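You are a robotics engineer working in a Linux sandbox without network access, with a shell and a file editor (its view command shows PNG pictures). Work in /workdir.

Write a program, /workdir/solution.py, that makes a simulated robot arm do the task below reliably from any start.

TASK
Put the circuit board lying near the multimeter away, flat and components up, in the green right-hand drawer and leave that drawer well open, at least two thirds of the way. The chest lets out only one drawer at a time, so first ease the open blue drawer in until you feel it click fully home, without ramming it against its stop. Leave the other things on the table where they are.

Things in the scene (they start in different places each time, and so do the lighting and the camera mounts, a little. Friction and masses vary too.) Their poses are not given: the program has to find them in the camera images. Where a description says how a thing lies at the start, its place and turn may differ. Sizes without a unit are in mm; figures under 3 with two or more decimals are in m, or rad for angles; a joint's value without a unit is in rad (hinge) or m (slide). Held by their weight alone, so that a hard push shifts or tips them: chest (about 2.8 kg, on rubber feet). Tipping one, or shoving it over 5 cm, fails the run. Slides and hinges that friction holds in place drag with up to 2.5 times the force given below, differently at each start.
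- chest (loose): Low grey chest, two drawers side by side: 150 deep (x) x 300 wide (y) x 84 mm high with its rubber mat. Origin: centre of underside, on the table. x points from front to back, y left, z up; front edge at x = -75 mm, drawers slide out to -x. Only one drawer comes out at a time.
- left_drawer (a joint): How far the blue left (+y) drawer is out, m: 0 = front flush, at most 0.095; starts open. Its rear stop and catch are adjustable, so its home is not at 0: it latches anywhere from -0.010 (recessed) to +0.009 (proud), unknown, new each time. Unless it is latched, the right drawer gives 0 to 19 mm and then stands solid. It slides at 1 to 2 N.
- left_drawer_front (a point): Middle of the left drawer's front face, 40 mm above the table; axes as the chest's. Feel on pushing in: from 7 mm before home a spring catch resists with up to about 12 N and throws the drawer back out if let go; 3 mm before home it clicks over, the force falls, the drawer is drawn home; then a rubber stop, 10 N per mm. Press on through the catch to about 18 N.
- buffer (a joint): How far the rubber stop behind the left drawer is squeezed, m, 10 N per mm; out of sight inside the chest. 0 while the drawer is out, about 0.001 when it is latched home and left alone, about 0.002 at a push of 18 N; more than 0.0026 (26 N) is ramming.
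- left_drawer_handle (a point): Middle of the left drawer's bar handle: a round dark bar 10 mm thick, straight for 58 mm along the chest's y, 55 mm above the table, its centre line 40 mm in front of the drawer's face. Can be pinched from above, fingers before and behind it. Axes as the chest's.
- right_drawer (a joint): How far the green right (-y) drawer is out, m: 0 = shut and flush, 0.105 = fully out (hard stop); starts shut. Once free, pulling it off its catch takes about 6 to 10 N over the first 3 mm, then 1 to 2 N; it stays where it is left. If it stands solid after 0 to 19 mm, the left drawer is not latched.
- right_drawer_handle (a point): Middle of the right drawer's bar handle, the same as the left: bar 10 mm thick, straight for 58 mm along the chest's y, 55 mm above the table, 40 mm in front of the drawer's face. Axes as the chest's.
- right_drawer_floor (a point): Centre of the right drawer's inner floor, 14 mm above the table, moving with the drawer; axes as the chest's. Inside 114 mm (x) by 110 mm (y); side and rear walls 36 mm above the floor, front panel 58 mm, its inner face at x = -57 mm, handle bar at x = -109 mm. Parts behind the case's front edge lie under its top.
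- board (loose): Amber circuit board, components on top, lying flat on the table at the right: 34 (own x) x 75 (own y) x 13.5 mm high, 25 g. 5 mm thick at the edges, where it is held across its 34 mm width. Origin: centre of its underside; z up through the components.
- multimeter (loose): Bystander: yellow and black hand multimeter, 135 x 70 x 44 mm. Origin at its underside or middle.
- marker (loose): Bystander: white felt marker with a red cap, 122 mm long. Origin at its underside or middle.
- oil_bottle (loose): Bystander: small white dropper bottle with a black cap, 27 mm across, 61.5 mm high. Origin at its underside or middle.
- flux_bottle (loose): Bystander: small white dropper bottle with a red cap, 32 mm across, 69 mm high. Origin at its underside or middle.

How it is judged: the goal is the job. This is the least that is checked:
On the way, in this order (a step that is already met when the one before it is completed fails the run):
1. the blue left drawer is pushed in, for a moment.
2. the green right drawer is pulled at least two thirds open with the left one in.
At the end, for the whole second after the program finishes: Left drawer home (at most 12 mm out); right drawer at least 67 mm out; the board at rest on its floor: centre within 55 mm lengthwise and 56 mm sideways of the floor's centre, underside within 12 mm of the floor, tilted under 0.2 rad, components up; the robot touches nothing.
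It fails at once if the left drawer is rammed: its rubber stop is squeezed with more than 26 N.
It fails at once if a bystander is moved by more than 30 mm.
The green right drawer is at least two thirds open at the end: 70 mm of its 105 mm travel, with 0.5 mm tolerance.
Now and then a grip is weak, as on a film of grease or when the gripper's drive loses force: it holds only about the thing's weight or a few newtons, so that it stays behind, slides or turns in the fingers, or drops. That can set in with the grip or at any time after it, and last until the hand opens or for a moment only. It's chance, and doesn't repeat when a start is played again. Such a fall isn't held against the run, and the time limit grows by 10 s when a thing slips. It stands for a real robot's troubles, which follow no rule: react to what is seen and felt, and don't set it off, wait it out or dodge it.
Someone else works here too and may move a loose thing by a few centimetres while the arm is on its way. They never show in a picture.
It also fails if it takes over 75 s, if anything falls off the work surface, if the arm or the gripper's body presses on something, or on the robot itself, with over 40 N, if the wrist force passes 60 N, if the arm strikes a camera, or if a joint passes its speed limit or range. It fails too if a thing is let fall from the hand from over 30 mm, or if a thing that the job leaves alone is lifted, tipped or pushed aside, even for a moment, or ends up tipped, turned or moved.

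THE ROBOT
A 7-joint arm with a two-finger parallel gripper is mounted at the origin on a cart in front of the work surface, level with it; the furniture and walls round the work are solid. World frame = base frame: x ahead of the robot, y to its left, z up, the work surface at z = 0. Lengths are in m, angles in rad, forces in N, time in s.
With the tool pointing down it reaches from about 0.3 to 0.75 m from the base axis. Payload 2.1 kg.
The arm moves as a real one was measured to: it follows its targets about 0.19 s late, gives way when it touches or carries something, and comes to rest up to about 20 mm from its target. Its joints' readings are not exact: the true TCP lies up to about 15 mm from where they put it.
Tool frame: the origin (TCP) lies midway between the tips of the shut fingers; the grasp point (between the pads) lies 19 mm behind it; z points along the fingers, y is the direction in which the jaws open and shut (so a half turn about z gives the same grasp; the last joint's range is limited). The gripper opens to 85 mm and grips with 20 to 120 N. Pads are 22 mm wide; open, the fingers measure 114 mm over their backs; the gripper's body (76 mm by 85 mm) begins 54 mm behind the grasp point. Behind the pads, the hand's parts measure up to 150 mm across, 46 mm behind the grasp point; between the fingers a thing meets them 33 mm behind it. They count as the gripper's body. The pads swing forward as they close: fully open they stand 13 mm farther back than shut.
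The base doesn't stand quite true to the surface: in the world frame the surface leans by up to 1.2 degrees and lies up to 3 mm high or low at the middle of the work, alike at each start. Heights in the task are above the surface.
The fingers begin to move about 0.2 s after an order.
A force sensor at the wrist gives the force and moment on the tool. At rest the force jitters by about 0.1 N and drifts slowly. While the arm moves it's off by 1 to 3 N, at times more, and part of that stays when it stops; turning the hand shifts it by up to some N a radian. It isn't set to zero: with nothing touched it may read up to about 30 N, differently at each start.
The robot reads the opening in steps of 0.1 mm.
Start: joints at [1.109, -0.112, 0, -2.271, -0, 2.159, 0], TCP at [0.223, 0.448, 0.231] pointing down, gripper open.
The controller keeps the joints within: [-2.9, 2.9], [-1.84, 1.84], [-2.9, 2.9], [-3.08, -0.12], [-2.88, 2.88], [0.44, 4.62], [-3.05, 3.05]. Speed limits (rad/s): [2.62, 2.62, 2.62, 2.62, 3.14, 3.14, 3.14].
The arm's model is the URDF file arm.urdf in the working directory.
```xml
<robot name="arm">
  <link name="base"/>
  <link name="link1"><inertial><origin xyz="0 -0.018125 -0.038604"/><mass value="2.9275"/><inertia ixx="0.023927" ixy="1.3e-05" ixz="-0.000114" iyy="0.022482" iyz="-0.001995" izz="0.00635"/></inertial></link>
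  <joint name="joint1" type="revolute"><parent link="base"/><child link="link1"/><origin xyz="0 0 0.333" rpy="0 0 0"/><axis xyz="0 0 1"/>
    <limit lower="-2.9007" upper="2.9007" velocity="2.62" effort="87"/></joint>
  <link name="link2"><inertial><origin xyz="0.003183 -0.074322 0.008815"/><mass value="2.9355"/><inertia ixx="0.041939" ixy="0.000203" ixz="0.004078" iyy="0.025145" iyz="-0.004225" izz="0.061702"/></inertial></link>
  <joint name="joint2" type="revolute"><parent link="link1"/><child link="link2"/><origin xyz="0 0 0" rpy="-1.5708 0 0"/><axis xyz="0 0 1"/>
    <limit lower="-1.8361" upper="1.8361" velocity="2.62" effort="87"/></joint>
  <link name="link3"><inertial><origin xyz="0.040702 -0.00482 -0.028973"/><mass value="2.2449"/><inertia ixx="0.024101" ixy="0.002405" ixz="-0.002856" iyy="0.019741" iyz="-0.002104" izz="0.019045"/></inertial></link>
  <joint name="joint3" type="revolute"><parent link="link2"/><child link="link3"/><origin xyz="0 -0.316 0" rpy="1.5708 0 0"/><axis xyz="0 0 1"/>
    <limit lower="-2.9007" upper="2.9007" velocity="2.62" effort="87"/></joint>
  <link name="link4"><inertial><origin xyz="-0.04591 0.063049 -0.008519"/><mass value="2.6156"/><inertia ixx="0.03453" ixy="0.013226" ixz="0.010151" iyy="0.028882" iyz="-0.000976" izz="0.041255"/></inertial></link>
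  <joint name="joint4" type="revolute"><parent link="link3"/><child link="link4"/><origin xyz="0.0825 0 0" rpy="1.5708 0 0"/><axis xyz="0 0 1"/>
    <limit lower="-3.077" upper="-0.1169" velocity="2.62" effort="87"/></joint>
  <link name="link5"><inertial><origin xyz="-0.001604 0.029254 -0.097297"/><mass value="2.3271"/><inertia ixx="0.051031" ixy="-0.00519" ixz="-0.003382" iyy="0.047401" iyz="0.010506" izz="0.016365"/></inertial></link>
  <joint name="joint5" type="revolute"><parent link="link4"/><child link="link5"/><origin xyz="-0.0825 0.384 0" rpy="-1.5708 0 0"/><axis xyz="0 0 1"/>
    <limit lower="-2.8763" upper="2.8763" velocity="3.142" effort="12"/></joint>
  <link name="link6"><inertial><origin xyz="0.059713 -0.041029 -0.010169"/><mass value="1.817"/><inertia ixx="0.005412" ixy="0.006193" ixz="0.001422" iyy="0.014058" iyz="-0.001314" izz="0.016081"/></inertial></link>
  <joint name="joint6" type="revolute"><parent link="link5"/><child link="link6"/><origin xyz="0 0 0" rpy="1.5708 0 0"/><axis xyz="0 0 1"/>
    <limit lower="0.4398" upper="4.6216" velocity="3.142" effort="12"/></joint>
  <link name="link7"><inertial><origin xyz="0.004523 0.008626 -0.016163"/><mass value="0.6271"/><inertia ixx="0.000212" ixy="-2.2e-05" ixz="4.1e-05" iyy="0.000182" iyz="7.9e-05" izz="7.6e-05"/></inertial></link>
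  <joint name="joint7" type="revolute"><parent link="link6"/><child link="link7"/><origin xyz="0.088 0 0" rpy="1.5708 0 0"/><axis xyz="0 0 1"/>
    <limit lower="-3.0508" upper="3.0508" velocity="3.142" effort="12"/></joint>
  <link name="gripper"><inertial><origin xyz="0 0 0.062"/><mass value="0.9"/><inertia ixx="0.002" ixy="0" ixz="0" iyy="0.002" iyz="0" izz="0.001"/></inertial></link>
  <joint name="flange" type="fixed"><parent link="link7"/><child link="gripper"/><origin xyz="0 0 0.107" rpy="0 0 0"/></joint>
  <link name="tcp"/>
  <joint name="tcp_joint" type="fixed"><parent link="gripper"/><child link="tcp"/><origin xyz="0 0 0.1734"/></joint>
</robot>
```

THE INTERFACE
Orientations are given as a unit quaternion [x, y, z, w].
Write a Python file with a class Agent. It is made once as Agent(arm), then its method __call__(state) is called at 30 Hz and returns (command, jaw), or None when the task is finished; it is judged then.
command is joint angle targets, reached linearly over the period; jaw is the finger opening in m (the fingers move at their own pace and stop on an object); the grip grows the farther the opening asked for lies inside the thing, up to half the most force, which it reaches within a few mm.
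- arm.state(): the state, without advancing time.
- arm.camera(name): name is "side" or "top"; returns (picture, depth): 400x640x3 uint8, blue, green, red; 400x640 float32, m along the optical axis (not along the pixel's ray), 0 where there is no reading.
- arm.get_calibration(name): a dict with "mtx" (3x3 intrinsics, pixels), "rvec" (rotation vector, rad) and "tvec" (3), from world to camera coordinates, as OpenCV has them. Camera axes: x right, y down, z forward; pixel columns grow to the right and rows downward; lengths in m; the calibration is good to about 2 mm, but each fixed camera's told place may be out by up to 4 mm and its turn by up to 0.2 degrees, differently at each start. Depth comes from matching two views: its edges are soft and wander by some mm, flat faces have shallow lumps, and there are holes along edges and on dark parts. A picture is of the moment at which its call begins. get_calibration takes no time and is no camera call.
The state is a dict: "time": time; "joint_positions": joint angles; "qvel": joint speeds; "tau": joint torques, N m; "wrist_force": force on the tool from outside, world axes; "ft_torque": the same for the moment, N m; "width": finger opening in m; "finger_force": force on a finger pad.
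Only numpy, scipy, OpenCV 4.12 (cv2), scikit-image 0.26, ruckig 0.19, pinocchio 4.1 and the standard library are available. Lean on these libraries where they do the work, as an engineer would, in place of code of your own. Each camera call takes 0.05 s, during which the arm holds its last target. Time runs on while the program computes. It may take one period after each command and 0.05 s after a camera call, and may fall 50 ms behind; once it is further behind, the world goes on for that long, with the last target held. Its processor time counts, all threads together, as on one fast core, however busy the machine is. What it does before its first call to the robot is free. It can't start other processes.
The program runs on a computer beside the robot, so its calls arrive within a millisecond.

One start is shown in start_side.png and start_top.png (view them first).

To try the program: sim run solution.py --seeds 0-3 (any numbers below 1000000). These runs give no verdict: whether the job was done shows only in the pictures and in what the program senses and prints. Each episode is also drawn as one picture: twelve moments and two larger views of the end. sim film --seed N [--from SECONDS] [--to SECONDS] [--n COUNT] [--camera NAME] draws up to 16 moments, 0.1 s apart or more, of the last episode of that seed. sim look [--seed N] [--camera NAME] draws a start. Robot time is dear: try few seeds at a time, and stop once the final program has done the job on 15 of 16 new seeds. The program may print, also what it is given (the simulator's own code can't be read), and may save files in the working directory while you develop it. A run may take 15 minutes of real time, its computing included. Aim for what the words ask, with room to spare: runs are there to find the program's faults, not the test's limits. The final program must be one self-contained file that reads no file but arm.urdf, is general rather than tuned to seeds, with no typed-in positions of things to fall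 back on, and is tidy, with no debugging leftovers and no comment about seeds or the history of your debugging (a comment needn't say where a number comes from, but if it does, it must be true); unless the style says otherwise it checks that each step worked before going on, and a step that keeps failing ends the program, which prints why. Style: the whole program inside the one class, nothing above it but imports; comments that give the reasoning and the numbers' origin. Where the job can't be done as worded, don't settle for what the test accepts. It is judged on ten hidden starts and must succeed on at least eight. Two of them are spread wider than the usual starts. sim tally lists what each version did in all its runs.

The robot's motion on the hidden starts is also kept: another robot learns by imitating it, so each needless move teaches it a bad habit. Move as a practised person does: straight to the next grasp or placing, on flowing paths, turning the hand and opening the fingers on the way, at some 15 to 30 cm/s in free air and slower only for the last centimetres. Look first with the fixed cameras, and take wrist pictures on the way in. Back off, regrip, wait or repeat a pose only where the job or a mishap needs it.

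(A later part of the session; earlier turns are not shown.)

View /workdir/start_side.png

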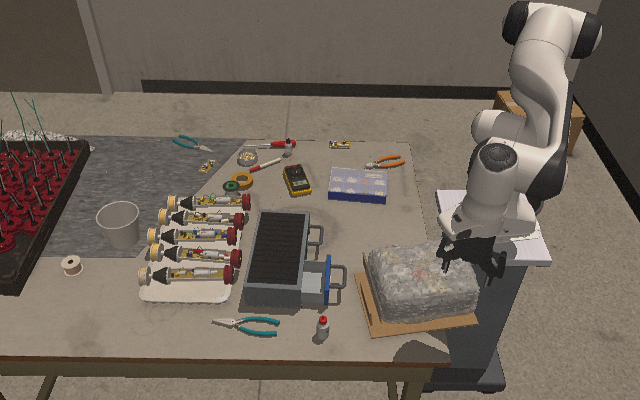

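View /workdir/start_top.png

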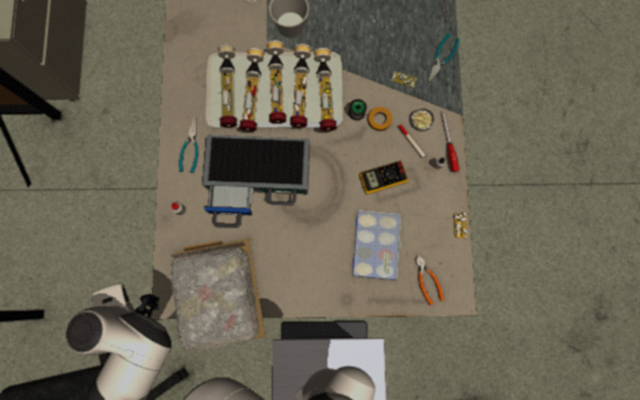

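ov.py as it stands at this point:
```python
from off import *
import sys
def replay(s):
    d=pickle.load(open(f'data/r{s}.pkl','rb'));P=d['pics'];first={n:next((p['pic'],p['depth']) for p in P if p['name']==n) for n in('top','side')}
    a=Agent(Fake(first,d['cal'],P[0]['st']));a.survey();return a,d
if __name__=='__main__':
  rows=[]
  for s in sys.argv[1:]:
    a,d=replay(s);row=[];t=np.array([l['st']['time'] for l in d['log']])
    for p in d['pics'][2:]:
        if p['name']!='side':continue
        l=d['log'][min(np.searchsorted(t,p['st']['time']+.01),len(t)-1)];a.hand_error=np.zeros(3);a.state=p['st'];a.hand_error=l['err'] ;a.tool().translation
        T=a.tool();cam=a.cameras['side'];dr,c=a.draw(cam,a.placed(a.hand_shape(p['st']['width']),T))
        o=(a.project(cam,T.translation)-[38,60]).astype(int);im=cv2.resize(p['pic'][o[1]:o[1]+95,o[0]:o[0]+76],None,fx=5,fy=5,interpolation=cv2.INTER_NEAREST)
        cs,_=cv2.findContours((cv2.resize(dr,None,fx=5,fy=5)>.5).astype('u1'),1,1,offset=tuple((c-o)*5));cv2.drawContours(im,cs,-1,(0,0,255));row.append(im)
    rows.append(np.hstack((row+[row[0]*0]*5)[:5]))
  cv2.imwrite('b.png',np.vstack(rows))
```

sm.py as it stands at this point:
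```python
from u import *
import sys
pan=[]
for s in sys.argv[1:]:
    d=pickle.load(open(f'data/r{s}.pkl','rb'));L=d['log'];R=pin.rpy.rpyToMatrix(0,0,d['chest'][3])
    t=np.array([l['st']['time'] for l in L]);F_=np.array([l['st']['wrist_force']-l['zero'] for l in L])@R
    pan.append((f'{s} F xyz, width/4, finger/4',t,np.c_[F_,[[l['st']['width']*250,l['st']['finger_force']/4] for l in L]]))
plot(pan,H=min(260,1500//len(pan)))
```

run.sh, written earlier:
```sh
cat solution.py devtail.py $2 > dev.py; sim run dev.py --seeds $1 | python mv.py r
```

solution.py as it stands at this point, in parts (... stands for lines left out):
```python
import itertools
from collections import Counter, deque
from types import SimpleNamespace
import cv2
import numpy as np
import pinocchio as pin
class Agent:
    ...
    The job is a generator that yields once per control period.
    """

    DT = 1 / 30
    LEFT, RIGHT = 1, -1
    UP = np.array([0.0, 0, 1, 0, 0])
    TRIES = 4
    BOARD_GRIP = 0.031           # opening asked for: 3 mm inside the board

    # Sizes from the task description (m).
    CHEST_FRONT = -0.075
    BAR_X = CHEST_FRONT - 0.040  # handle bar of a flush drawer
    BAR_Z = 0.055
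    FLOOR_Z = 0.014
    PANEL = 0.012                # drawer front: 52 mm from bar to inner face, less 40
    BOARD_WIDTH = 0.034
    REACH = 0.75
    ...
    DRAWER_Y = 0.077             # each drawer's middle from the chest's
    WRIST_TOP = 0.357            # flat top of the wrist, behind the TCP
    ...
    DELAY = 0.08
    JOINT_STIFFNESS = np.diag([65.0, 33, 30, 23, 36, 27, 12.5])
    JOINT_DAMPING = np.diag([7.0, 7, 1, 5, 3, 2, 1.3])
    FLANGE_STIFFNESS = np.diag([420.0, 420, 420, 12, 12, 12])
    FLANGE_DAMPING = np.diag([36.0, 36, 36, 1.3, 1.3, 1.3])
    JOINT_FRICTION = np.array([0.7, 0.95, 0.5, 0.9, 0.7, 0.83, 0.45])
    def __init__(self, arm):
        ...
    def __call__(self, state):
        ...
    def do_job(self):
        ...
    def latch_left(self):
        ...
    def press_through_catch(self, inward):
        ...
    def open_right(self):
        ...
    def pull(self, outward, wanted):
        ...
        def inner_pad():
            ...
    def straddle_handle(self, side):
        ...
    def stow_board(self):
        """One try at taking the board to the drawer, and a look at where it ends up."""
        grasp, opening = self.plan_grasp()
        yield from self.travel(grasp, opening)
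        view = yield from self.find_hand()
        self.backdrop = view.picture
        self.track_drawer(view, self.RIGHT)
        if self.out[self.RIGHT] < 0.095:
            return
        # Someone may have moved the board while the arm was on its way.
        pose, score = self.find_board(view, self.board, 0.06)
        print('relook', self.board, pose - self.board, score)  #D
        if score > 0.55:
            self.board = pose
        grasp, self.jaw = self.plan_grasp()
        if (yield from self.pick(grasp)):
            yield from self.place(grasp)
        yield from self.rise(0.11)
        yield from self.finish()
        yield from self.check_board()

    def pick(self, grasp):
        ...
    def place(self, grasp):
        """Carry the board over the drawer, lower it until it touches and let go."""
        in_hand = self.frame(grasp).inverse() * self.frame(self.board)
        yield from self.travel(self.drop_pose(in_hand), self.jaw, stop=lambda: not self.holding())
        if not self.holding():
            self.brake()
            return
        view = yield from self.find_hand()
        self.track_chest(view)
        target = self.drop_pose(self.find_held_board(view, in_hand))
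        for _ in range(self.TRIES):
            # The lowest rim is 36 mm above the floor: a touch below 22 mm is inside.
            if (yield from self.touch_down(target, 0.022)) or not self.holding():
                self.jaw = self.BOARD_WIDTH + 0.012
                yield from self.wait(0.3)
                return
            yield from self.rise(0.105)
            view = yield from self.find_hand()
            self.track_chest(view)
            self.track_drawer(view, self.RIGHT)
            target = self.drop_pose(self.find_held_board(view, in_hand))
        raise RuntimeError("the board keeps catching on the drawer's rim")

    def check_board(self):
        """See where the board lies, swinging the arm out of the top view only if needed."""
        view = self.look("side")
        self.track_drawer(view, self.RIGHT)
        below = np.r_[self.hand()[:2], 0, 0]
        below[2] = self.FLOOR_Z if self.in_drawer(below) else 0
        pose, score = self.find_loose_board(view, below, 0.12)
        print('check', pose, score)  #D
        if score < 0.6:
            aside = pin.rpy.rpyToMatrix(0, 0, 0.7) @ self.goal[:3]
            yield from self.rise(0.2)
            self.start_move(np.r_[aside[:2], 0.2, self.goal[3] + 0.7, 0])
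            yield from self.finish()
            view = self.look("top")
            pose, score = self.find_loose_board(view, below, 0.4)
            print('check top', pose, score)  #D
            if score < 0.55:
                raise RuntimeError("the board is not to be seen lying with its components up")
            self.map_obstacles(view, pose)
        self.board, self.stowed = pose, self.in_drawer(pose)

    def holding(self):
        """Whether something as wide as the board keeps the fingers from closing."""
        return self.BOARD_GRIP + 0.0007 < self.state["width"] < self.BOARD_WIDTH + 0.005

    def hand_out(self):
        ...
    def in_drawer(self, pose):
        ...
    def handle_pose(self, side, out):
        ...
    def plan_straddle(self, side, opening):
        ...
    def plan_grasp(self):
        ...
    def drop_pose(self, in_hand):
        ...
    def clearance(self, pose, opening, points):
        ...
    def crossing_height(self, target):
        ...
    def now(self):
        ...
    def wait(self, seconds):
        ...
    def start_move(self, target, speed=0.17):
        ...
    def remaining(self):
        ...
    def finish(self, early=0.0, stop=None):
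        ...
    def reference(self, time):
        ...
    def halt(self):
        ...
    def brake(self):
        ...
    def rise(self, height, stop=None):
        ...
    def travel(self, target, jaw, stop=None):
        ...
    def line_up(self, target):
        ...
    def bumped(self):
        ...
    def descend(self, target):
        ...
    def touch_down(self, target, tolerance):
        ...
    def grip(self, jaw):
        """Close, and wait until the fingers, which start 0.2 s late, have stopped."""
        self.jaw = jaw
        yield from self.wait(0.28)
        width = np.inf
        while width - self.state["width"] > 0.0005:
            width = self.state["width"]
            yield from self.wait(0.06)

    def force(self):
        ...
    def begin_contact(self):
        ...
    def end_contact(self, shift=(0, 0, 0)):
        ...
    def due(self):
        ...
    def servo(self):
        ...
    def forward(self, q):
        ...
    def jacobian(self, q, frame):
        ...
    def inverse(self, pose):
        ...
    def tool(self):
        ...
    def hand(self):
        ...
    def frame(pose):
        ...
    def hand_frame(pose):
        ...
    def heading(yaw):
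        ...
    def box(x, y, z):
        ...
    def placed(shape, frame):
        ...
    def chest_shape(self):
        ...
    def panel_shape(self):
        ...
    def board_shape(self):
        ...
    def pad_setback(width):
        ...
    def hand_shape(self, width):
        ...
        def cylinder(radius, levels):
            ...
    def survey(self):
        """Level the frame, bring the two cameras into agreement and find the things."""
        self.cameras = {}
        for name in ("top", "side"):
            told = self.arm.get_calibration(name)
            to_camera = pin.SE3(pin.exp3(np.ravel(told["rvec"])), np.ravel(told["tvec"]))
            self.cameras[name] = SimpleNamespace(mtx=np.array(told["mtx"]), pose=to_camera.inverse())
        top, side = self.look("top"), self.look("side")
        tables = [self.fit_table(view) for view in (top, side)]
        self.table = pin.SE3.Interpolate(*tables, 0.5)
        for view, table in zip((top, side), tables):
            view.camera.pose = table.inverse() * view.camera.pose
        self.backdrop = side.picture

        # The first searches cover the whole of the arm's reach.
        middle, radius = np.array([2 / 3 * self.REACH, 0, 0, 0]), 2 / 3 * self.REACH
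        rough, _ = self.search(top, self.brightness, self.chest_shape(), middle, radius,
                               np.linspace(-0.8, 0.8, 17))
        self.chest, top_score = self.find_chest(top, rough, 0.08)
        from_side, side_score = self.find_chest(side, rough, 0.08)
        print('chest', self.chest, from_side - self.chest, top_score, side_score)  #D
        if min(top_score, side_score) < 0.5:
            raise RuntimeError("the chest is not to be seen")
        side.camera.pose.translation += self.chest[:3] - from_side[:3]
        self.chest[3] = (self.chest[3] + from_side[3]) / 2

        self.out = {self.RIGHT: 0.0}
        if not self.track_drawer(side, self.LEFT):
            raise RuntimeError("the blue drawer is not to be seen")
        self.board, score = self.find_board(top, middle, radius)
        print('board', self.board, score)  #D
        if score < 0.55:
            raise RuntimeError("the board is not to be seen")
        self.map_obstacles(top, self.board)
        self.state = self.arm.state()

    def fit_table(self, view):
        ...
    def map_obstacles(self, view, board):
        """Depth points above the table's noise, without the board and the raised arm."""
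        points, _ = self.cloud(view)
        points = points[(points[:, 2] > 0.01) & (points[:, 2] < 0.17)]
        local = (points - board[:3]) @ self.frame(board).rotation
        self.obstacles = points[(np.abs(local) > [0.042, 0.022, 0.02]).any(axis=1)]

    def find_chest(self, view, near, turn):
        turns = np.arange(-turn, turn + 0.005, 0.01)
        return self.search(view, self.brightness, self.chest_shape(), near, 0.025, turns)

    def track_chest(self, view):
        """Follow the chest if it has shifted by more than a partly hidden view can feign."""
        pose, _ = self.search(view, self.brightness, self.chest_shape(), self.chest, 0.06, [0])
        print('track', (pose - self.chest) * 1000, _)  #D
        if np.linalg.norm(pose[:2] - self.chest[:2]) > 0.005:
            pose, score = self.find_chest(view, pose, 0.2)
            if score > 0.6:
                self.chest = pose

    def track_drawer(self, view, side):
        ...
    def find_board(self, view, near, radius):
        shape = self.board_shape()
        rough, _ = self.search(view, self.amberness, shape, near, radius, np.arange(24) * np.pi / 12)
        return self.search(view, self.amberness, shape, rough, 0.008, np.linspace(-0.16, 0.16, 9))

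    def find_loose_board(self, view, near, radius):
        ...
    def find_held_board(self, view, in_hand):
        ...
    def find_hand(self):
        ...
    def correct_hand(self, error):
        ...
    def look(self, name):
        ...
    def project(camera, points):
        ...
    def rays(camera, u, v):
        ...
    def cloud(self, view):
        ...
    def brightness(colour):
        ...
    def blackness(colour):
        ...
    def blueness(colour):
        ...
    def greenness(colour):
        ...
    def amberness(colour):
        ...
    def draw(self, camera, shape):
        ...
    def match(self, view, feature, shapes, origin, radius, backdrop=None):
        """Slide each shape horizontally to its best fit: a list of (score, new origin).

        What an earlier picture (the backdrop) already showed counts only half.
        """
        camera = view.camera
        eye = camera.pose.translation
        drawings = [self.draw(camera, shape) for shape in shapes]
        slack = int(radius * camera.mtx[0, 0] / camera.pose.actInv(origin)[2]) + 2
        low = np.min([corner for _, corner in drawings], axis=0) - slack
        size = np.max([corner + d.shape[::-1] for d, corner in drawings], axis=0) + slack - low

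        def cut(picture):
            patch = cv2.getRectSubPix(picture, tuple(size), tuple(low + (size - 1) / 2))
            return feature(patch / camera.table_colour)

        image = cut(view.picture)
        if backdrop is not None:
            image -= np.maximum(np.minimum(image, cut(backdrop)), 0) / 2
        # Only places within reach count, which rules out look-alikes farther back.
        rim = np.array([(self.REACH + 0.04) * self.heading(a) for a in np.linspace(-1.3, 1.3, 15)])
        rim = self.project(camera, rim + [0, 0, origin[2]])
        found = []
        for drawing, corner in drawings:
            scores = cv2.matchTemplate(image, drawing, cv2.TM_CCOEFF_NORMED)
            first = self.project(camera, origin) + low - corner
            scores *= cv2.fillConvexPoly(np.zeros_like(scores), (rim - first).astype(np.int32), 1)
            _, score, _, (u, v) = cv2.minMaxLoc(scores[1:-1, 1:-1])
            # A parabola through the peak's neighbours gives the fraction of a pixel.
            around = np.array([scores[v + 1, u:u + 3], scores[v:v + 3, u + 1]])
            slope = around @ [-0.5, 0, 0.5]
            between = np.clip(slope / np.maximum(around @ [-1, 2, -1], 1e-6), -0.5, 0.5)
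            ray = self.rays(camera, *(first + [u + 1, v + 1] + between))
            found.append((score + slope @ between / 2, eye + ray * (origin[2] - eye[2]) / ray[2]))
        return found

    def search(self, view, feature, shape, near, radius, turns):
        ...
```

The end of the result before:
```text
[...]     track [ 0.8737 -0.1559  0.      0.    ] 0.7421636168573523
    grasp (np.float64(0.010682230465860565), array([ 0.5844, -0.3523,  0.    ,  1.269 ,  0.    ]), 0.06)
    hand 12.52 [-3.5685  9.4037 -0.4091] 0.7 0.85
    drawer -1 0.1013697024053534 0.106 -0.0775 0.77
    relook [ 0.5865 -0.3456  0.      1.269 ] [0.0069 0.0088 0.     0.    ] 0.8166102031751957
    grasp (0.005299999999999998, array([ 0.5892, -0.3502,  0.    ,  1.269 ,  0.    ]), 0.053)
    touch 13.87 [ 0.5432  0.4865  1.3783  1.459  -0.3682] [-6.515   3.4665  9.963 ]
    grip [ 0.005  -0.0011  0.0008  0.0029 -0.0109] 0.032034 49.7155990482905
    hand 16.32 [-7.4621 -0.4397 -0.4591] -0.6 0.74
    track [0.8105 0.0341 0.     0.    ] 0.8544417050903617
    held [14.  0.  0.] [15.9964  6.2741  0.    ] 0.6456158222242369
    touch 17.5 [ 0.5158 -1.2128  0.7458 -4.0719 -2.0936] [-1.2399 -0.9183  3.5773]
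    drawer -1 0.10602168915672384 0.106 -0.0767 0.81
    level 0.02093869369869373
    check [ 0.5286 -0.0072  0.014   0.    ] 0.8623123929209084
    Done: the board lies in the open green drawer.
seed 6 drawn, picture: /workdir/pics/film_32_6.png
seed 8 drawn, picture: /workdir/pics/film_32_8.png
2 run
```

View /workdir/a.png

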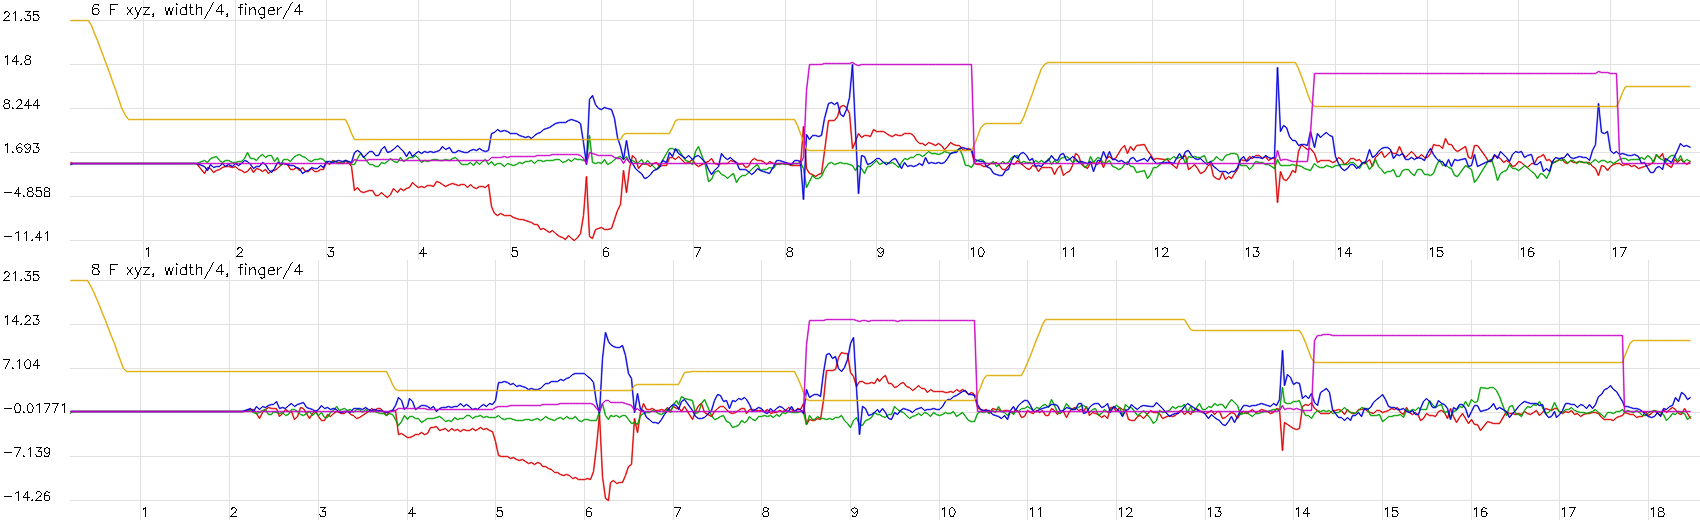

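```bash
cd /workdir; cat > ed.py <<'E'
s=open('solution.py').read()
def rep(a,b):
    global s
    assert a in s,a
    s=s.replace(a,b);open('solution.py','w').write(s)
E
python - <<'E'
from ed import rep
rep('''        return self.BOARD_GRIP + 0.0007 < self.state["width"] < self.BOARD_WIDTH + 0.005''','''        width = self.state["width"]
        blocked = self.state["finger_force"] > 0.1 or width > self.BOARD_GRIP + 0.0004
        return blocked and width < self.BOARD_WIDTH + 0.005''')
rep("0.031           # opening asked for: 3 mm","0.032           # opening asked for: 2 mm")
rep("        in_hand = self.frame(grasp).inverse()","        in_hand = self.frame(np.r_[self.hand()[:3], grasp[3]]).inverse()")
rep('''            scores = cv2.matchTemplate(image, drawing, cv2.TM_CCOEFF_NORMED)
''','''            # A close fit weighs only the shape and a thin margin, not its neighbours.
            mask = np.float32(np.abs(drawing) > 1e-3) if radius <= 0.01 else None
            scores = cv2.matchTemplate(image, drawing, cv2.TM_CCOEFF_NORMED, mask=mask)
            scores[~(np.abs(scores) <= 1)] = 0  # undefined where the picture is blank
''')
rep("rough, 0.008, np.linspace(-0.16, 0.16, 9))","rough, 0.01, np.linspace(-0.35, 0.35, 15))")
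E
python - <<'E' | grep '=='
from ov import *
bp=np.load('data/bp.npy');w=lambda d:np.r_[d[:2]*1e3,np.degrees((d[-1]+np.pi)%(2*np.pi)-np.pi)].round(1)
for s in range(20):
    a=start(s);t=time.process_time()
    p,sc=a.find_board(a.look('side'),a.board+[.02,.02,0,0],.06);t=time.process_time()-t
    # best false match with the board painted out
    fs=[]
    for n,r in(('side',.12),('top',.5)):
        v=a.look(n);v.picture=v.picture.copy();cv2.circle(v.picture,tuple(a.project(v.camera,a.board[:3]).astype(int)),15,v.camera.table_colour.tolist(),-1);fs.append(a.find_board(v,a.board,r)[1])
    print('==',s,round(t,3),'top',w(a.board[[0,1,3]]-bp[s]),round(a.find_board(a.look('top'),a.board,.01)[1],2),'side',w(p-a.board),round(sc,2),'false',np.array(fs))
E
```

```text
== 0 0.048 top [-2.1  2.4  5.4] 0.88 side [ 0.1 -5.2  2.9] 0.77 false [0.668 0.566]
== 1 0.047 top [0.1 0.2 1.3] 0.89 side [-1.  -4.   2.9] 0.84 false [0.541 0.58 ]
== 2 0.047 top [-1.1  1.6  3.1] 0.88 side [ 1.1 -2.5  0. ] 0.78 false [0.672 0.561]
== 3 0.047 top [-0.3  1.6  2. ] 0.89 side [-2.3 -2.6 -2.9] 0.83 false [0.673 0.573]
== 4 0.045 top [-0.5  0.3  1.9] 0.88 side [ 1.7 -4.1 -2.9] 0.87 false [0.687 0.538]
== 5 0.042 top [ 0.  -0.1  2.7] 0.86 side [ 1.5 -1.5 -2.9] 0.88 false [0.628 0.49 ]
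== 6 0.048 top [-2.6  0.5  2.4] 0.85 side [-1.7 -3.8  0.7] 0.79 false [0.659 0.525]
== 7 0.047 top [-0.1 -0.2  0.8] 0.88 side [-0.2 -0.8  0. ] 0.89 false [0.469 0.557]
== 8 0.043 top [-1.3  1.5  0.1] 0.87 side [-2.1 -3.7 -2.9] 0.84 false [0.621 0.511]
== 9 0.052 top [-0.6  1.1  0.2] 0.88 side [ 2.2 -0.3  2.9] 0.83 false [0.542 0.483]
== 10 0.048 top [ 0.8 -0.5  2.1] 0.89 side [-0.1 -1.1 -2.9] 0.83 false [0.659 0.58 ]
== 11 0.045 top [-1.4  0.2  2.2] 0.87 side [ 0.6 -6.5  2.9] 0.78 false [0.716 0.574]
== 12 0.046 top [-1.7  1.9  1.1] 0.89 side [ 1.9 -2.1  2.9] 0.78 false [0.515 0.377]
== 13 0.053 top [0.9 0.6 1.8] 0.88 side [2.3 1.8 0. ] 0.75 false [0.656 0.58 ]
== 14 0.05 top [ 0.5 -0.1 -0.6] 0.87 side [-1.4 -2.3  0. ] 0.86 false [0.657 0.582]
== 15 0.043 top [0.2 0.4 1.4] 0.89 side [-2.1 -2.1 -2.9] 0.85 false [0.666 0.413]
== 16 0.046 top [-1.9  2.2  1.8] 0.88 side [-1.1 -2.1  0. ] 0.78 false [0.672 0.414]
== 17 0.045 top [-1.   1.2  2.6] 0.88 side [-0.3 -4.  -5.7] 0.85 false [0.52  0.494]
== 18 0.047 top [ 0.4 -1.1  1.2] 0.88 side [ 0.4 -2.6  0. ] 0.8 false [0.522 0.585]
== 19 0.048 top [-0.3  1.1  1.2] 0.88 side [ 0.3 -3.6 -2.9] 0.83 false [0.631 0.493]
```

```bash
cd /workdir; python - <<'E'
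from ed import rep
rep('''            self.cameras[name] = SimpleNamespace(mtx=np.array(told["mtx"]), pose=to_camera.inverse())''','''            self.cameras[name] = SimpleNamespace(mtx=np.array(told["mtx"]), pose=to_camera.inverse(),
                                                 other_amber=False)''')
rep('''        self.map_obstacles(top, self.board)
''','''        self.map_obstacles(top, self.board)
        self.note_other_amber(top)
        self.note_other_amber(side)
''')
rep('''    def find_chest(''','''    def note_other_amber(self, view):
        """Mark the yellow and orange things that later looks must not take for the board."""
        amber = np.uint8(self.amberness(view.picture / view.camera.table_colour) > 0.07)
        (plate, _), *_ = self.placed(self.board_shape(), self.frame(self.board))
        outline = cv2.convexHull(np.round(self.project(view.camera, plate)).astype(np.int32))
        cv2.fillConvexPoly(amber, outline, 0)
        cv2.polylines(amber, [outline], True, 0, thickness=5)
        view.camera.other_amber = cv2.dilate(amber, None) > 0

    def find_chest(''')
rep('''        shape = self.board_shape()
        rough''','''        """The pose of the board near another pose, in any turn, and its score."""
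        view = SimpleNamespace(camera=view.camera, picture=view.picture.copy())
        view.picture[view.camera.other_amber] = view.camera.table_colour
        shape = self.board_shape()
        rough''')
rep("        if score > 0.55:\n            self.board = pose","        if score > 0.6:\n            self.board = pose")
rep("        if score < 0.6:\n            aside","        if score < 0.68:\n            aside")
rep("if score < 0.55:","if score < 0.62:")
E
python - <<'E' | grep '=='
from ov import *
for s in range(20):
    a=start(s);p,sc=a.find_board(a.look('side'),a.board+[.02,.02,0,0],.06);fs=[]
    for n,r in(('side',.06),('side',.12),('top',.5)):
        v=a.look(n);v.picture=v.picture.copy();cv2.circle(v.picture,tuple(a.project(v.camera,a.board[:3]).astype(int)),15,v.camera.table_colour.tolist(),-1);fs.append(a.find_board(v,a.board,r)[1])
    print('==',s,round(sc,2),'false',np.array(fs))
E
sh run.sh 20-27 | grep -v -E 'straddle|drawer 1|level|drawn'; python sm.py 20 21 22 23 24 25 26 27
```

View /workdir/a.png

```text
== 0 0.77 false [0.505 0.505 0.566]
== 1 0.84 false [0.536 0.507 0.58 ]
== 2 0.78 false [0.234 0.452 0.561]
== 3 0.83 false [0.359 0.523 0.573]
== 4 0.87 false [0.577 0.577 0.544]
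== 5 0.88 false [0.525 0.467 0.354]
== 6 0.88 false [0.248 0.523 0.525]
== 7 0.89 false [0.539 0.469 0.374]
== 8 0.84 false [0.537 0.537 0.528]
== 9 0.83 false [0.573 0.542 0.483]
== 10 0.83 false [0.545 0.519 0.58 ]
== 11 0.78 false [0.512 0.512 0.574]
== 12 0.78 false [0.558 0.515 0.377]
== 13 0.75 false [0.441 0.437 0.58 ]
== 14 0.86 false [0.402 0.542 0.582]
== 15 0.85 false [0.531 0.566 0.53 ]
== 16 0.78 false [0.532 0.458 0.496]
== 17 0.85 false [0.546 0.52  0.4  ]
== 18 0.8 false [0.551 0.522 0.585]
== 19 0.83 false [0.456 0.49  0.493]
seed 20: ran (19.44 s, 0.23 s of it while the program computed)
  peaks (forces smoothed over 0.04 s; joint_speed as a share of its limit): {'wrist_N': 16.94, 'joint_speed': 0.37}; upsets: ['board was moved 26 mm at 11.2 s']
  printed:
    chest [ 0.6266  0.0753  0.     -0.    ] [0.0094 0.0054 0.     0.    ] 0.9051660579647226 0.8496505281566148
    board [ 0.5267 -0.3325  0.      2.9298] 0.8515759561478653
    hand 2.0 [-11.4655  -6.7681  -1.5138] -1.5 0.88
    track [0.1688 0.1099 0.     0.    ] 0.8495914549066255
    click True 0.007636675301586404 0.0012942200188409414 1.7589641823332163 [ 16.9333  -0.     -10.4707] 0.014
    home -0.0017129353067518727 [-10.6539  -0.9559  10.1098] 0.04561600788833088
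    hand 7.23 [-10.1275  -3.8962  -0.4807] 0.6 0.72
    track [0.2926 0.9739 0.     0.    ] 0.7748084634544136
    grasp (0.012999999999999998, array([ 0.5267, -0.3325,  0.    , -0.2118,  0.    ]), 0.06)
    hand 12.0 [-3.4255 -3.6381  0.5128] 2.5 0.8
    drawer -1 0.10110234580840649 0.1036 -0.0792 0.9
    relook [ 0.5267 -0.3325  0.      2.9298] [-0.0224  0.0115  0.      0.05  ] 0.823070894071834
    grasp (0.012999999999999998, array([ 0.5043, -0.321 ,  0.    , -0.1618,  0.    ]), 0.06)
    touch 13.42 [ 0.8607  0.773  -1.3608 -0.2457  1.1755] [-7.2299  5.757  13.2254]
    grip [ 0.0006 -0.0099 -0.0023 -0.0053 -0.0104] 0.032718000000000004 33.324492207029834
    hand 15.73 [-8.4341 -7.4999  0.626 ] 1.0 0.74
    track [-0.4806  2.5965  0.      0.    ] 0.8007676130319743
    held [-2.1392  9.6595  2.2924] [1.216  3.6612 0.    ] 0.7118873128786369
    touch 17.02 [ 1.0572  0.3597 -1.7739 -1.1345  0.7403] [-2.7316 -0.0288  8.8308]
    drawer -1 0.10356663929530592 0.1016 -0.0791 0.89
    check [0.5083 0.0025 0.014  3.0916] 0.7163520689382145
    Done: the board lies in the open green drawer.
seed 21: ran (19.85 s, 0.23 s of it while the program computed)
  peaks (forces smoothed over 0.04 s; joint_speed as a share of its limit): {'wrist_N': 18.95, 'joint_speed': 0.34}
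  printed:
    chest [ 0.6277  0.0941  0.     -0.05  ] [-0.0089 -0.0066  0.      0.    ] 0.9058069048121196 0.8447759205922165
    board [ 0.5438 -0.2996  0.      3.0916] 0.869677331945182
    hand 1.9 [-4.5916  8.1079 -1.8552] -1.9 0.91
    track [0.7519 1.0232 0.     0.    ] 0.8521107633612419
    click True -0.0028955746514822966 -0.009109388018480033 2.2606003273034005 [ 23.3042  -1.1662 -13.9986] 0.014
    home -0.012564241626855072 [-11.8401  -0.5779  10.7441] 0.045584570554337574
    hand 7.67 [-2.8272 10.0058 -2.5997] -3.3 0.73
    track [1.148  1.7702 0.     0.    ] 0.7317212323935667
    grasp (0.012999999999999998, array([ 0.5438, -0.2996,  0.    , -0.05  ,  0.    ]), 0.06)
    hand 12.53 [ 3.0131  8.878  -2.2318] -1.5 0.83
    drawer -1 0.10123032514460986 0.1047 -0.0755 0.9
    relook [ 0.5438 -0.2996  0.      3.0916] [-0.    -0.002  0.     0.05 ] 0.8341008893900153
    grasp (0.012999999999999998, array([ 0.5438, -0.3016,  0.    ,  0.    ,  0.    ]), 0.06)
    touch 13.82 [ 0.2701  1.3643  2.6702 -0.2476  1.9768] [-5.8276  1.1824 17.1008]
    grip [ 0.0022 -0.0068  0.0017 -0.004  -0.0086] 0.032718000000000004 33.221497947815806
    hand 16.17 [-1.3717  5.4967 -2.3227] -2.6 0.75
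    track [0.8262 1.2043 0.     0.    ] 0.8419634526613304
    held [-2.22    6.7927 -1.7461] [0.5641 5.2072 0.    ] 0.7554326091624117
    touch 17.42 [ 1.0529 -0.2845  0.781   4.2589  0.5264] [-2.9018 -0.1213  7.9954]
    drawer -1 0.10469642306897821 0.1032 -0.0748 0.9
    check [0.5053 0.0264 0.014  3.0416] 0.7832000679833748
    Done: the board lies in the open green drawer.
seed 22: ran (20.31 s, 0.19 s of it while the program computed)
  peaks (forces smoothed over 0.04 s; joint_speed as a share of its limit): {'wrist_N': 17.63, 'joint_speed': 0.4}
  printed:
    chest [0.6625 0.1656 0.     0.03  ] [ 0.0016 -0.0045  0.      0.02  ] 0.8976845270297491 0.8537461818926747
    board [ 0.4766 -0.3659  0.      2.1444] 0.870905658919076
    hand 1.88 [-12.7295  -2.1487  -6.556 ] -6.6 0.9
    track [-0.0523  0.6454  0.      0.    ] 0.8636093017156158
    click True 0.007852891250727093 0.0027782471798954156 1.4812121938580098 [16.2537  0.6505 -8.9223] 0.014
    home -0.001314605120878845 [-9.8283 -1.2628  9.1445] 0.04556225493828187
    hand 6.52 [-10.6915   0.4266  -5.8532] -5.2 0.75
    track [0.3953 0.8702 0.     0.    ] 0.7735833304637523
    grasp (0.012999999999999998, array([ 0.4766, -0.3659,  0.    , -0.9972,  0.    ]), 0.06)
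    hand 12.05 [-3.1355 -1.4878 -6.069 ] -6.5 0.81
    drawer -1 0.10120059436399371 0.1062 -0.0775 0.8
    relook [ 0.4766 -0.3659  0.      2.1444] [-0.0011 -0.0093  0.     -0.05  ] 0.8766592383091908
    grasp (0.012999999999999998, array([ 0.4756, -0.3752,  0.    , -1.0472,  0.    ]), 0.06)
    touch 13.43 [ 0.6816  1.07   -0.1363 -6.8621  0.2449] [-3.9869  2.4612 18.9728]
    grip [-0.0029 -0.006  -0.0007 -0.0083 -0.0046] 0.032718000000000004 33.89756209915504
    hand 16.62 [-8.9108 -6.3169 -6.4967] -7.8 0.75
    track [-0.0295  0.5275  0.      0.    ] 0.8495273671333252
    held [-3.7056  5.5301  0.7152] [-2.2106  5.5872  0.    ] 0.7961564424033618
    touch 17.9 [ 0.8006  0.045  -2.0993  5.2311  0.3219] [-3.802  -0.1914 13.1384]
    drawer -1 0.10616704744899143 0.1049 -0.0768 0.84
    check [0.5437 0.0912 0.014  3.1416] 0.801176240991926
    Done: the board lies in the open green drawer.
seed 23: ran (19.65 s, 0.2 s of it while the program computed)
  peaks (forces smoothed over 0.04 s; joint_speed as a share of its limit): {'wrist_N': 16.79, 'joint_speed': 0.73}; upsets: ['board was moved 27 mm at 11.4 s']
  printed:
    chest [ 0.6795  0.1334  0.     -0.09  ] [-0.0032  0.0054 -0.      0.01  ] 0.8464079129984915 0.8272284008793175
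    board [ 0.4923 -0.3072  0.      1.8826] 0.8714439381513113
    hand 1.95 [-4.2503  1.9718 -4.3939] -4.4 0.85
    track [0.6772 0.0487 0.     0.    ] 0.8214602951278458
    click True 0.0008676065378803027 -0.004943279065840786 1.7825474643562813 [ 20.4592  -1.7432 -11.3079] 0.014
    home -0.008664290397314117 [-11.4906  -0.742   10.4295] 0.045843526090659864
    hand 7.35 [-3.8588  1.7131 -5.8245] -7.3 0.63
    track [0.6531 0.7805 0.     0.    ] 0.7358502473786143
    grasp (0.012999999999999998, array([ 0.4923, -0.3072,  0.    ,  1.8826,  0.    ]), 0.06)
    hand 12.32 [ 3.4351  9.2554 -6.0096] -6.4 0.78
    drawer -1 0.1017334887841822 0.1031 -0.0785 0.9
    relook [ 0.4923 -0.3072  0.      1.8826] [0.0246 0.0103 0.     0.    ] 0.7256087477194204
    grasp (np.float64(0.01063468780760725), array([ 0.517 , -0.2969,  0.    ,  1.8826,  0.    ]), 0.06)
    touch 13.6 [ 1.5788  0.1431  2.6886 -2.3368 -0.8647] [-3.9199  2.5342 12.3087]
    grip [ 0.0021 -0.0048  0.0023 -0.0053 -0.0039] 0.032718000000000004 34.86001305797686
    hand 16.18 [-1.3317 -1.0511 -5.997 ] -6.0 0.72
    track [ 0.5708 -0.2052  0.      0.    ] 0.813814858230336
    held [ 5.2242  0.4701 -2.2856] [12.2435  3.6829  0.    ] 0.7873615546770323
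    touch 17.23 [-2.1306  0.6539  2.9751 -9.3666  2.5935] [-1.5585 -0.044   3.1876]
    drawer -1 0.10310457481569686 0.1031 -0.0782 0.9
    check [0.5517 0.0671 0.014  6.1214] 0.8319255373981651
    Done: the board lies in the open green drawer.
seed 24: ran (19.3 s, 0.18 s of it while the program computed)
  peaks (forces smoothed over 0.04 s; joint_speed as a share of its limit): {'wrist_N': 13.91, 'joint_speed': 0.46}; upsets: ['board was moved 35 mm at 11.0 s']
  printed:
    chest [ 0.6423  0.101   0.     -0.    ] [ 0.0032 -0.0147  0.     -0.01  ] 0.925521019260577 0.8406760298243388
    board [ 0.5503 -0.3243  0.      5.5978] 0.8827180565558073
    hand 1.94 [-9.0605 13.398  -7.7484] -7.7 0.9
    track [0.2695 0.7557 0.     0.    ] 0.8583032915257207
    click True 0.009828235531325502 0.002226116040018905 0.07486073255733336 [15.4665 -0.0773 -9.2887] 0.014
    home -0.0002812255073784409 [-10.0241  -0.9012   8.6769] 0.045526345276582676
    hand 7.01 [-7.7013 14.4758 -8.0468] -8.3 0.72
    track [ 1.3555 -0.1021  0.      0.    ] 0.7945764534543995
    grasp (0.012999999999999998, array([ 0.5503, -0.3243,  0.    , -0.6854,  0.    ]), 0.06)
    hand 11.91 [-1.1494 18.2912 -7.5821] -6.7 0.81
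    drawer -1 0.10142755696595672 0.105 -0.0757 0.91
    relook [ 0.5503 -0.3243  0.      5.5978] [-0.0313 -0.0123  0.      0.    ] 0.8452012711709058
    grasp (0.012999999999999998, array([ 0.519 , -0.3366,  0.    , -0.6854,  0.    ]), 0.06)
    touch 13.19 [ 0.1351  0.3874  3.1377 -0.5586 -0.7607] [-6.4833  2.3478 20.7983]
    grip [-0.0014 -0.0084  0.0025 -0.0056 -0.0061] 0.032718000000000004 33.73899009078741
    hand 15.78 [-6.2843 11.7105 -7.696 ] -8.0 0.64
    track [0.8106 0.6041 0.     0.    ] 0.8510888745769115
    held [-4.2417  7.3786 -2.4786] [-5.7566  3.9718  0.    ] 0.6834150102570176
    touch 16.89 [ 0.1749 -1.4404  2.5647  2.0993 -3.0966] [-1.5845 -0.5014  6.192 ]
    drawer -1 0.1049676749521219 0.1027 -0.0757 0.89
    check [ 0.5229  0.0239  0.014  -0.1   ] 0.8515473667521058
    Done: the board lies in the open green drawer.
seed 25: ran (19.79 s, 0.21 s of it while the program computed)
  peaks (forces smoothed over 0.04 s; joint_speed as a share of its limit): {'wrist_N': 16.05, 'joint_speed': 0.34}
  printed:
    chest [ 0.6397  0.1567  0.     -0.03  ] [0.004  0.0062 0.     0.    ] 0.8940218242215273 0.868904734676123
    board [ 0.4718 -0.3322  0.      5.7596] 0.867726645217727
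    hand 1.79 [-14.2068  -0.281   -6.2245] -6.2 0.87
    track [ 0.0657 -0.1889  0.      0.    ] 0.863540874498829
    click True 0.008386916921475057 0.0021502043267027093 1.333370827780264 [16.9257 -0.5079 -9.6962] 0.014
    home -0.0009728453372648271 [-11.1228  -0.6246  10.049 ] 0.04543473210484531
    hand 6.53 [-13.5236   1.5341  -4.6094] -3.0 0.74
    track [0.8088 0.1649 0.     0.    ] 0.7646943310294992
    grasp (0.012999999999999998, array([ 0.4718, -0.3322,  0.    , -0.5236,  0.    ]), 0.06)
    hand 11.76 [-7.9398  0.2934 -4.5031] -4.3 0.85
    drawer -1 0.10146761218273313 0.1033 -0.0774 0.88
    relook [ 0.4718 -0.3322  0.      5.7596] [-0.0041 -0.005   0.      0.    ] 0.8362499183520603
    grasp (0.012999999999999998, array([ 0.4677, -0.3372,  0.    , -0.5236,  0.    ]), 0.06)
    touch 13.18 [ 1.0391  0.5719 -1.4992 -2.5323 -0.242 ] [-4.7038  3.1523 20.2833]
    grip [-0.0031 -0.0104 -0.0023 -0.0083 -0.009 ] 0.032718000000000004 35.567146504763514
    hand 16.12 [-12.3258  -1.9916  -4.0917] -2.9 0.77
    track [-0.0578  0.2347  0.      0.    ] 0.8706193690815771
    held [-2.5327 10.5027  2.3091] [-1.9527  3.1782  0.    ] 0.7733691599095045
    touch 17.38 [ 0.6751  0.0139 -1.4306 -1.4887  0.1478] [-1.1314 -0.4298  4.295 ]
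    drawer -1 0.10328818407961717 0.1029 -0.0772 0.89
    check [ 0.5197  0.0869  0.014  -0.1   ] 0.8224231821214837
    Done: the board lies in the open green drawer.
seed 26: ran (19.58 s, 0.2 s of it while the program computed)
  peaks (forces smoothed over 0.04 s; joint_speed as a share of its limit): {'wrist_N': 17.55, 'joint_speed': 0.61}
  printed:
    chest [0.664  0.1475 0.     0.03  ] [ 0.0038 -0.002   0.      0.03  ] 0.8794466132354756 0.8320986624150054
    board [ 0.539  -0.3298  0.      4.9242] 0.8818682404672411
    hand 1.89 [-12.7788   9.525   -6.0563] -6.1 0.91
    track [0.162  0.7317 0.     0.    ] 0.8441071855438683
    click True 0.006006030656563771 -0.0016319504724764122 0.8657903759730939 [ 18.2482   0.8217 -10.3633] 0.014
    home -0.0035292964080410882 [-11.364   -1.7878  10.5102] 0.04550734244626915
    hand 7.03 [-10.2649  15.1524  -5.6509] -5.2 0.75
    track [0.0242 0.822  0.     0.    ] 0.784496573231862
    grasp (0.012999999999999998, array([ 0.539 , -0.3298,  0.    ,  1.7826,  0.    ]), 0.06)
    hand 12.06 [-3.1512 20.417  -4.9612] -3.6 0.81
    drawer -1 0.101601200208288 0.1037 -0.0776 0.9
    relook [ 0.539  -0.3298  0.      4.9242] [ 0.0013  0.0002  0.     -0.05  ] 0.7547026580732853
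    grasp (0.012999999999999998, array([ 0.5403, -0.3295,  0.    ,  1.7326,  0.    ]), 0.06)
    touch 13.31 [ 0.0528  0.4196  3.4935 -1.1242  0.7121] [-5.5608  1.277  15.9823]
    grip [ 0.001  -0.004   0.0031 -0.0059 -0.004 ] 0.032718000000000004 34.8264003591612
    hand 16.09 [-6.9068  6.1604 -5.8273] -8.4 0.73
    track [ 0.177  -0.0862  0.      0.    ] 0.8358340225965647
    held [ 4.0896  0.3235 -3.1266] [8.7058 5.797  0.    ] 0.735586625273496
    touch 17.18 [-2.0278 -0.4007  2.1974 -2.5    -1.8827] [ 0.3473 -0.201   3.4619]
    drawer -1 0.10366247124929283 0.1037 -0.0769 0.9
    check [0.5454 0.0681 0.014  3.1916] 0.8057259017499808
    Done: the board lies in the open green drawer.
seed 27: ran (1.52 s, 0.12 s of it while the program computed)
  peaks (forces smoothed over 0.04 s; joint_speed as a share of its limit): {'wrist_N': 0.05, 'joint_speed': 0.0}
  printed:
    chest [ 0.6777  0.0949  0.     -0.03  ] [-0.0059  0.0036  0.      0.01  ] 0.8370552876741486 0.7566611092764632
    board [0.2506 0.2791 0.     1.0354] 0.5144505671137934
    Giving up: the board is not to be seen.
8 run

Traceback (most recent call last):
  File "/workdir/sm.py", line 6, in <module>
    t=np.array([l['st']['time'] for l in L]);F_=np.array([l['st']['wrist_force']-l['zero'] for l in L])@R
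                                                ~~~~~~~~~~~~~~~~~~~~~~~~~~~~~~~~~~~~~~~~~~~~~~~~~~~~~~~^~
ValueError: matmul: Input operand 1 has a mismatch in its core dimension 0, with gufunc signature (n?,k),(k,m?)->(n?,m?) (size 3 is different from 0)
```

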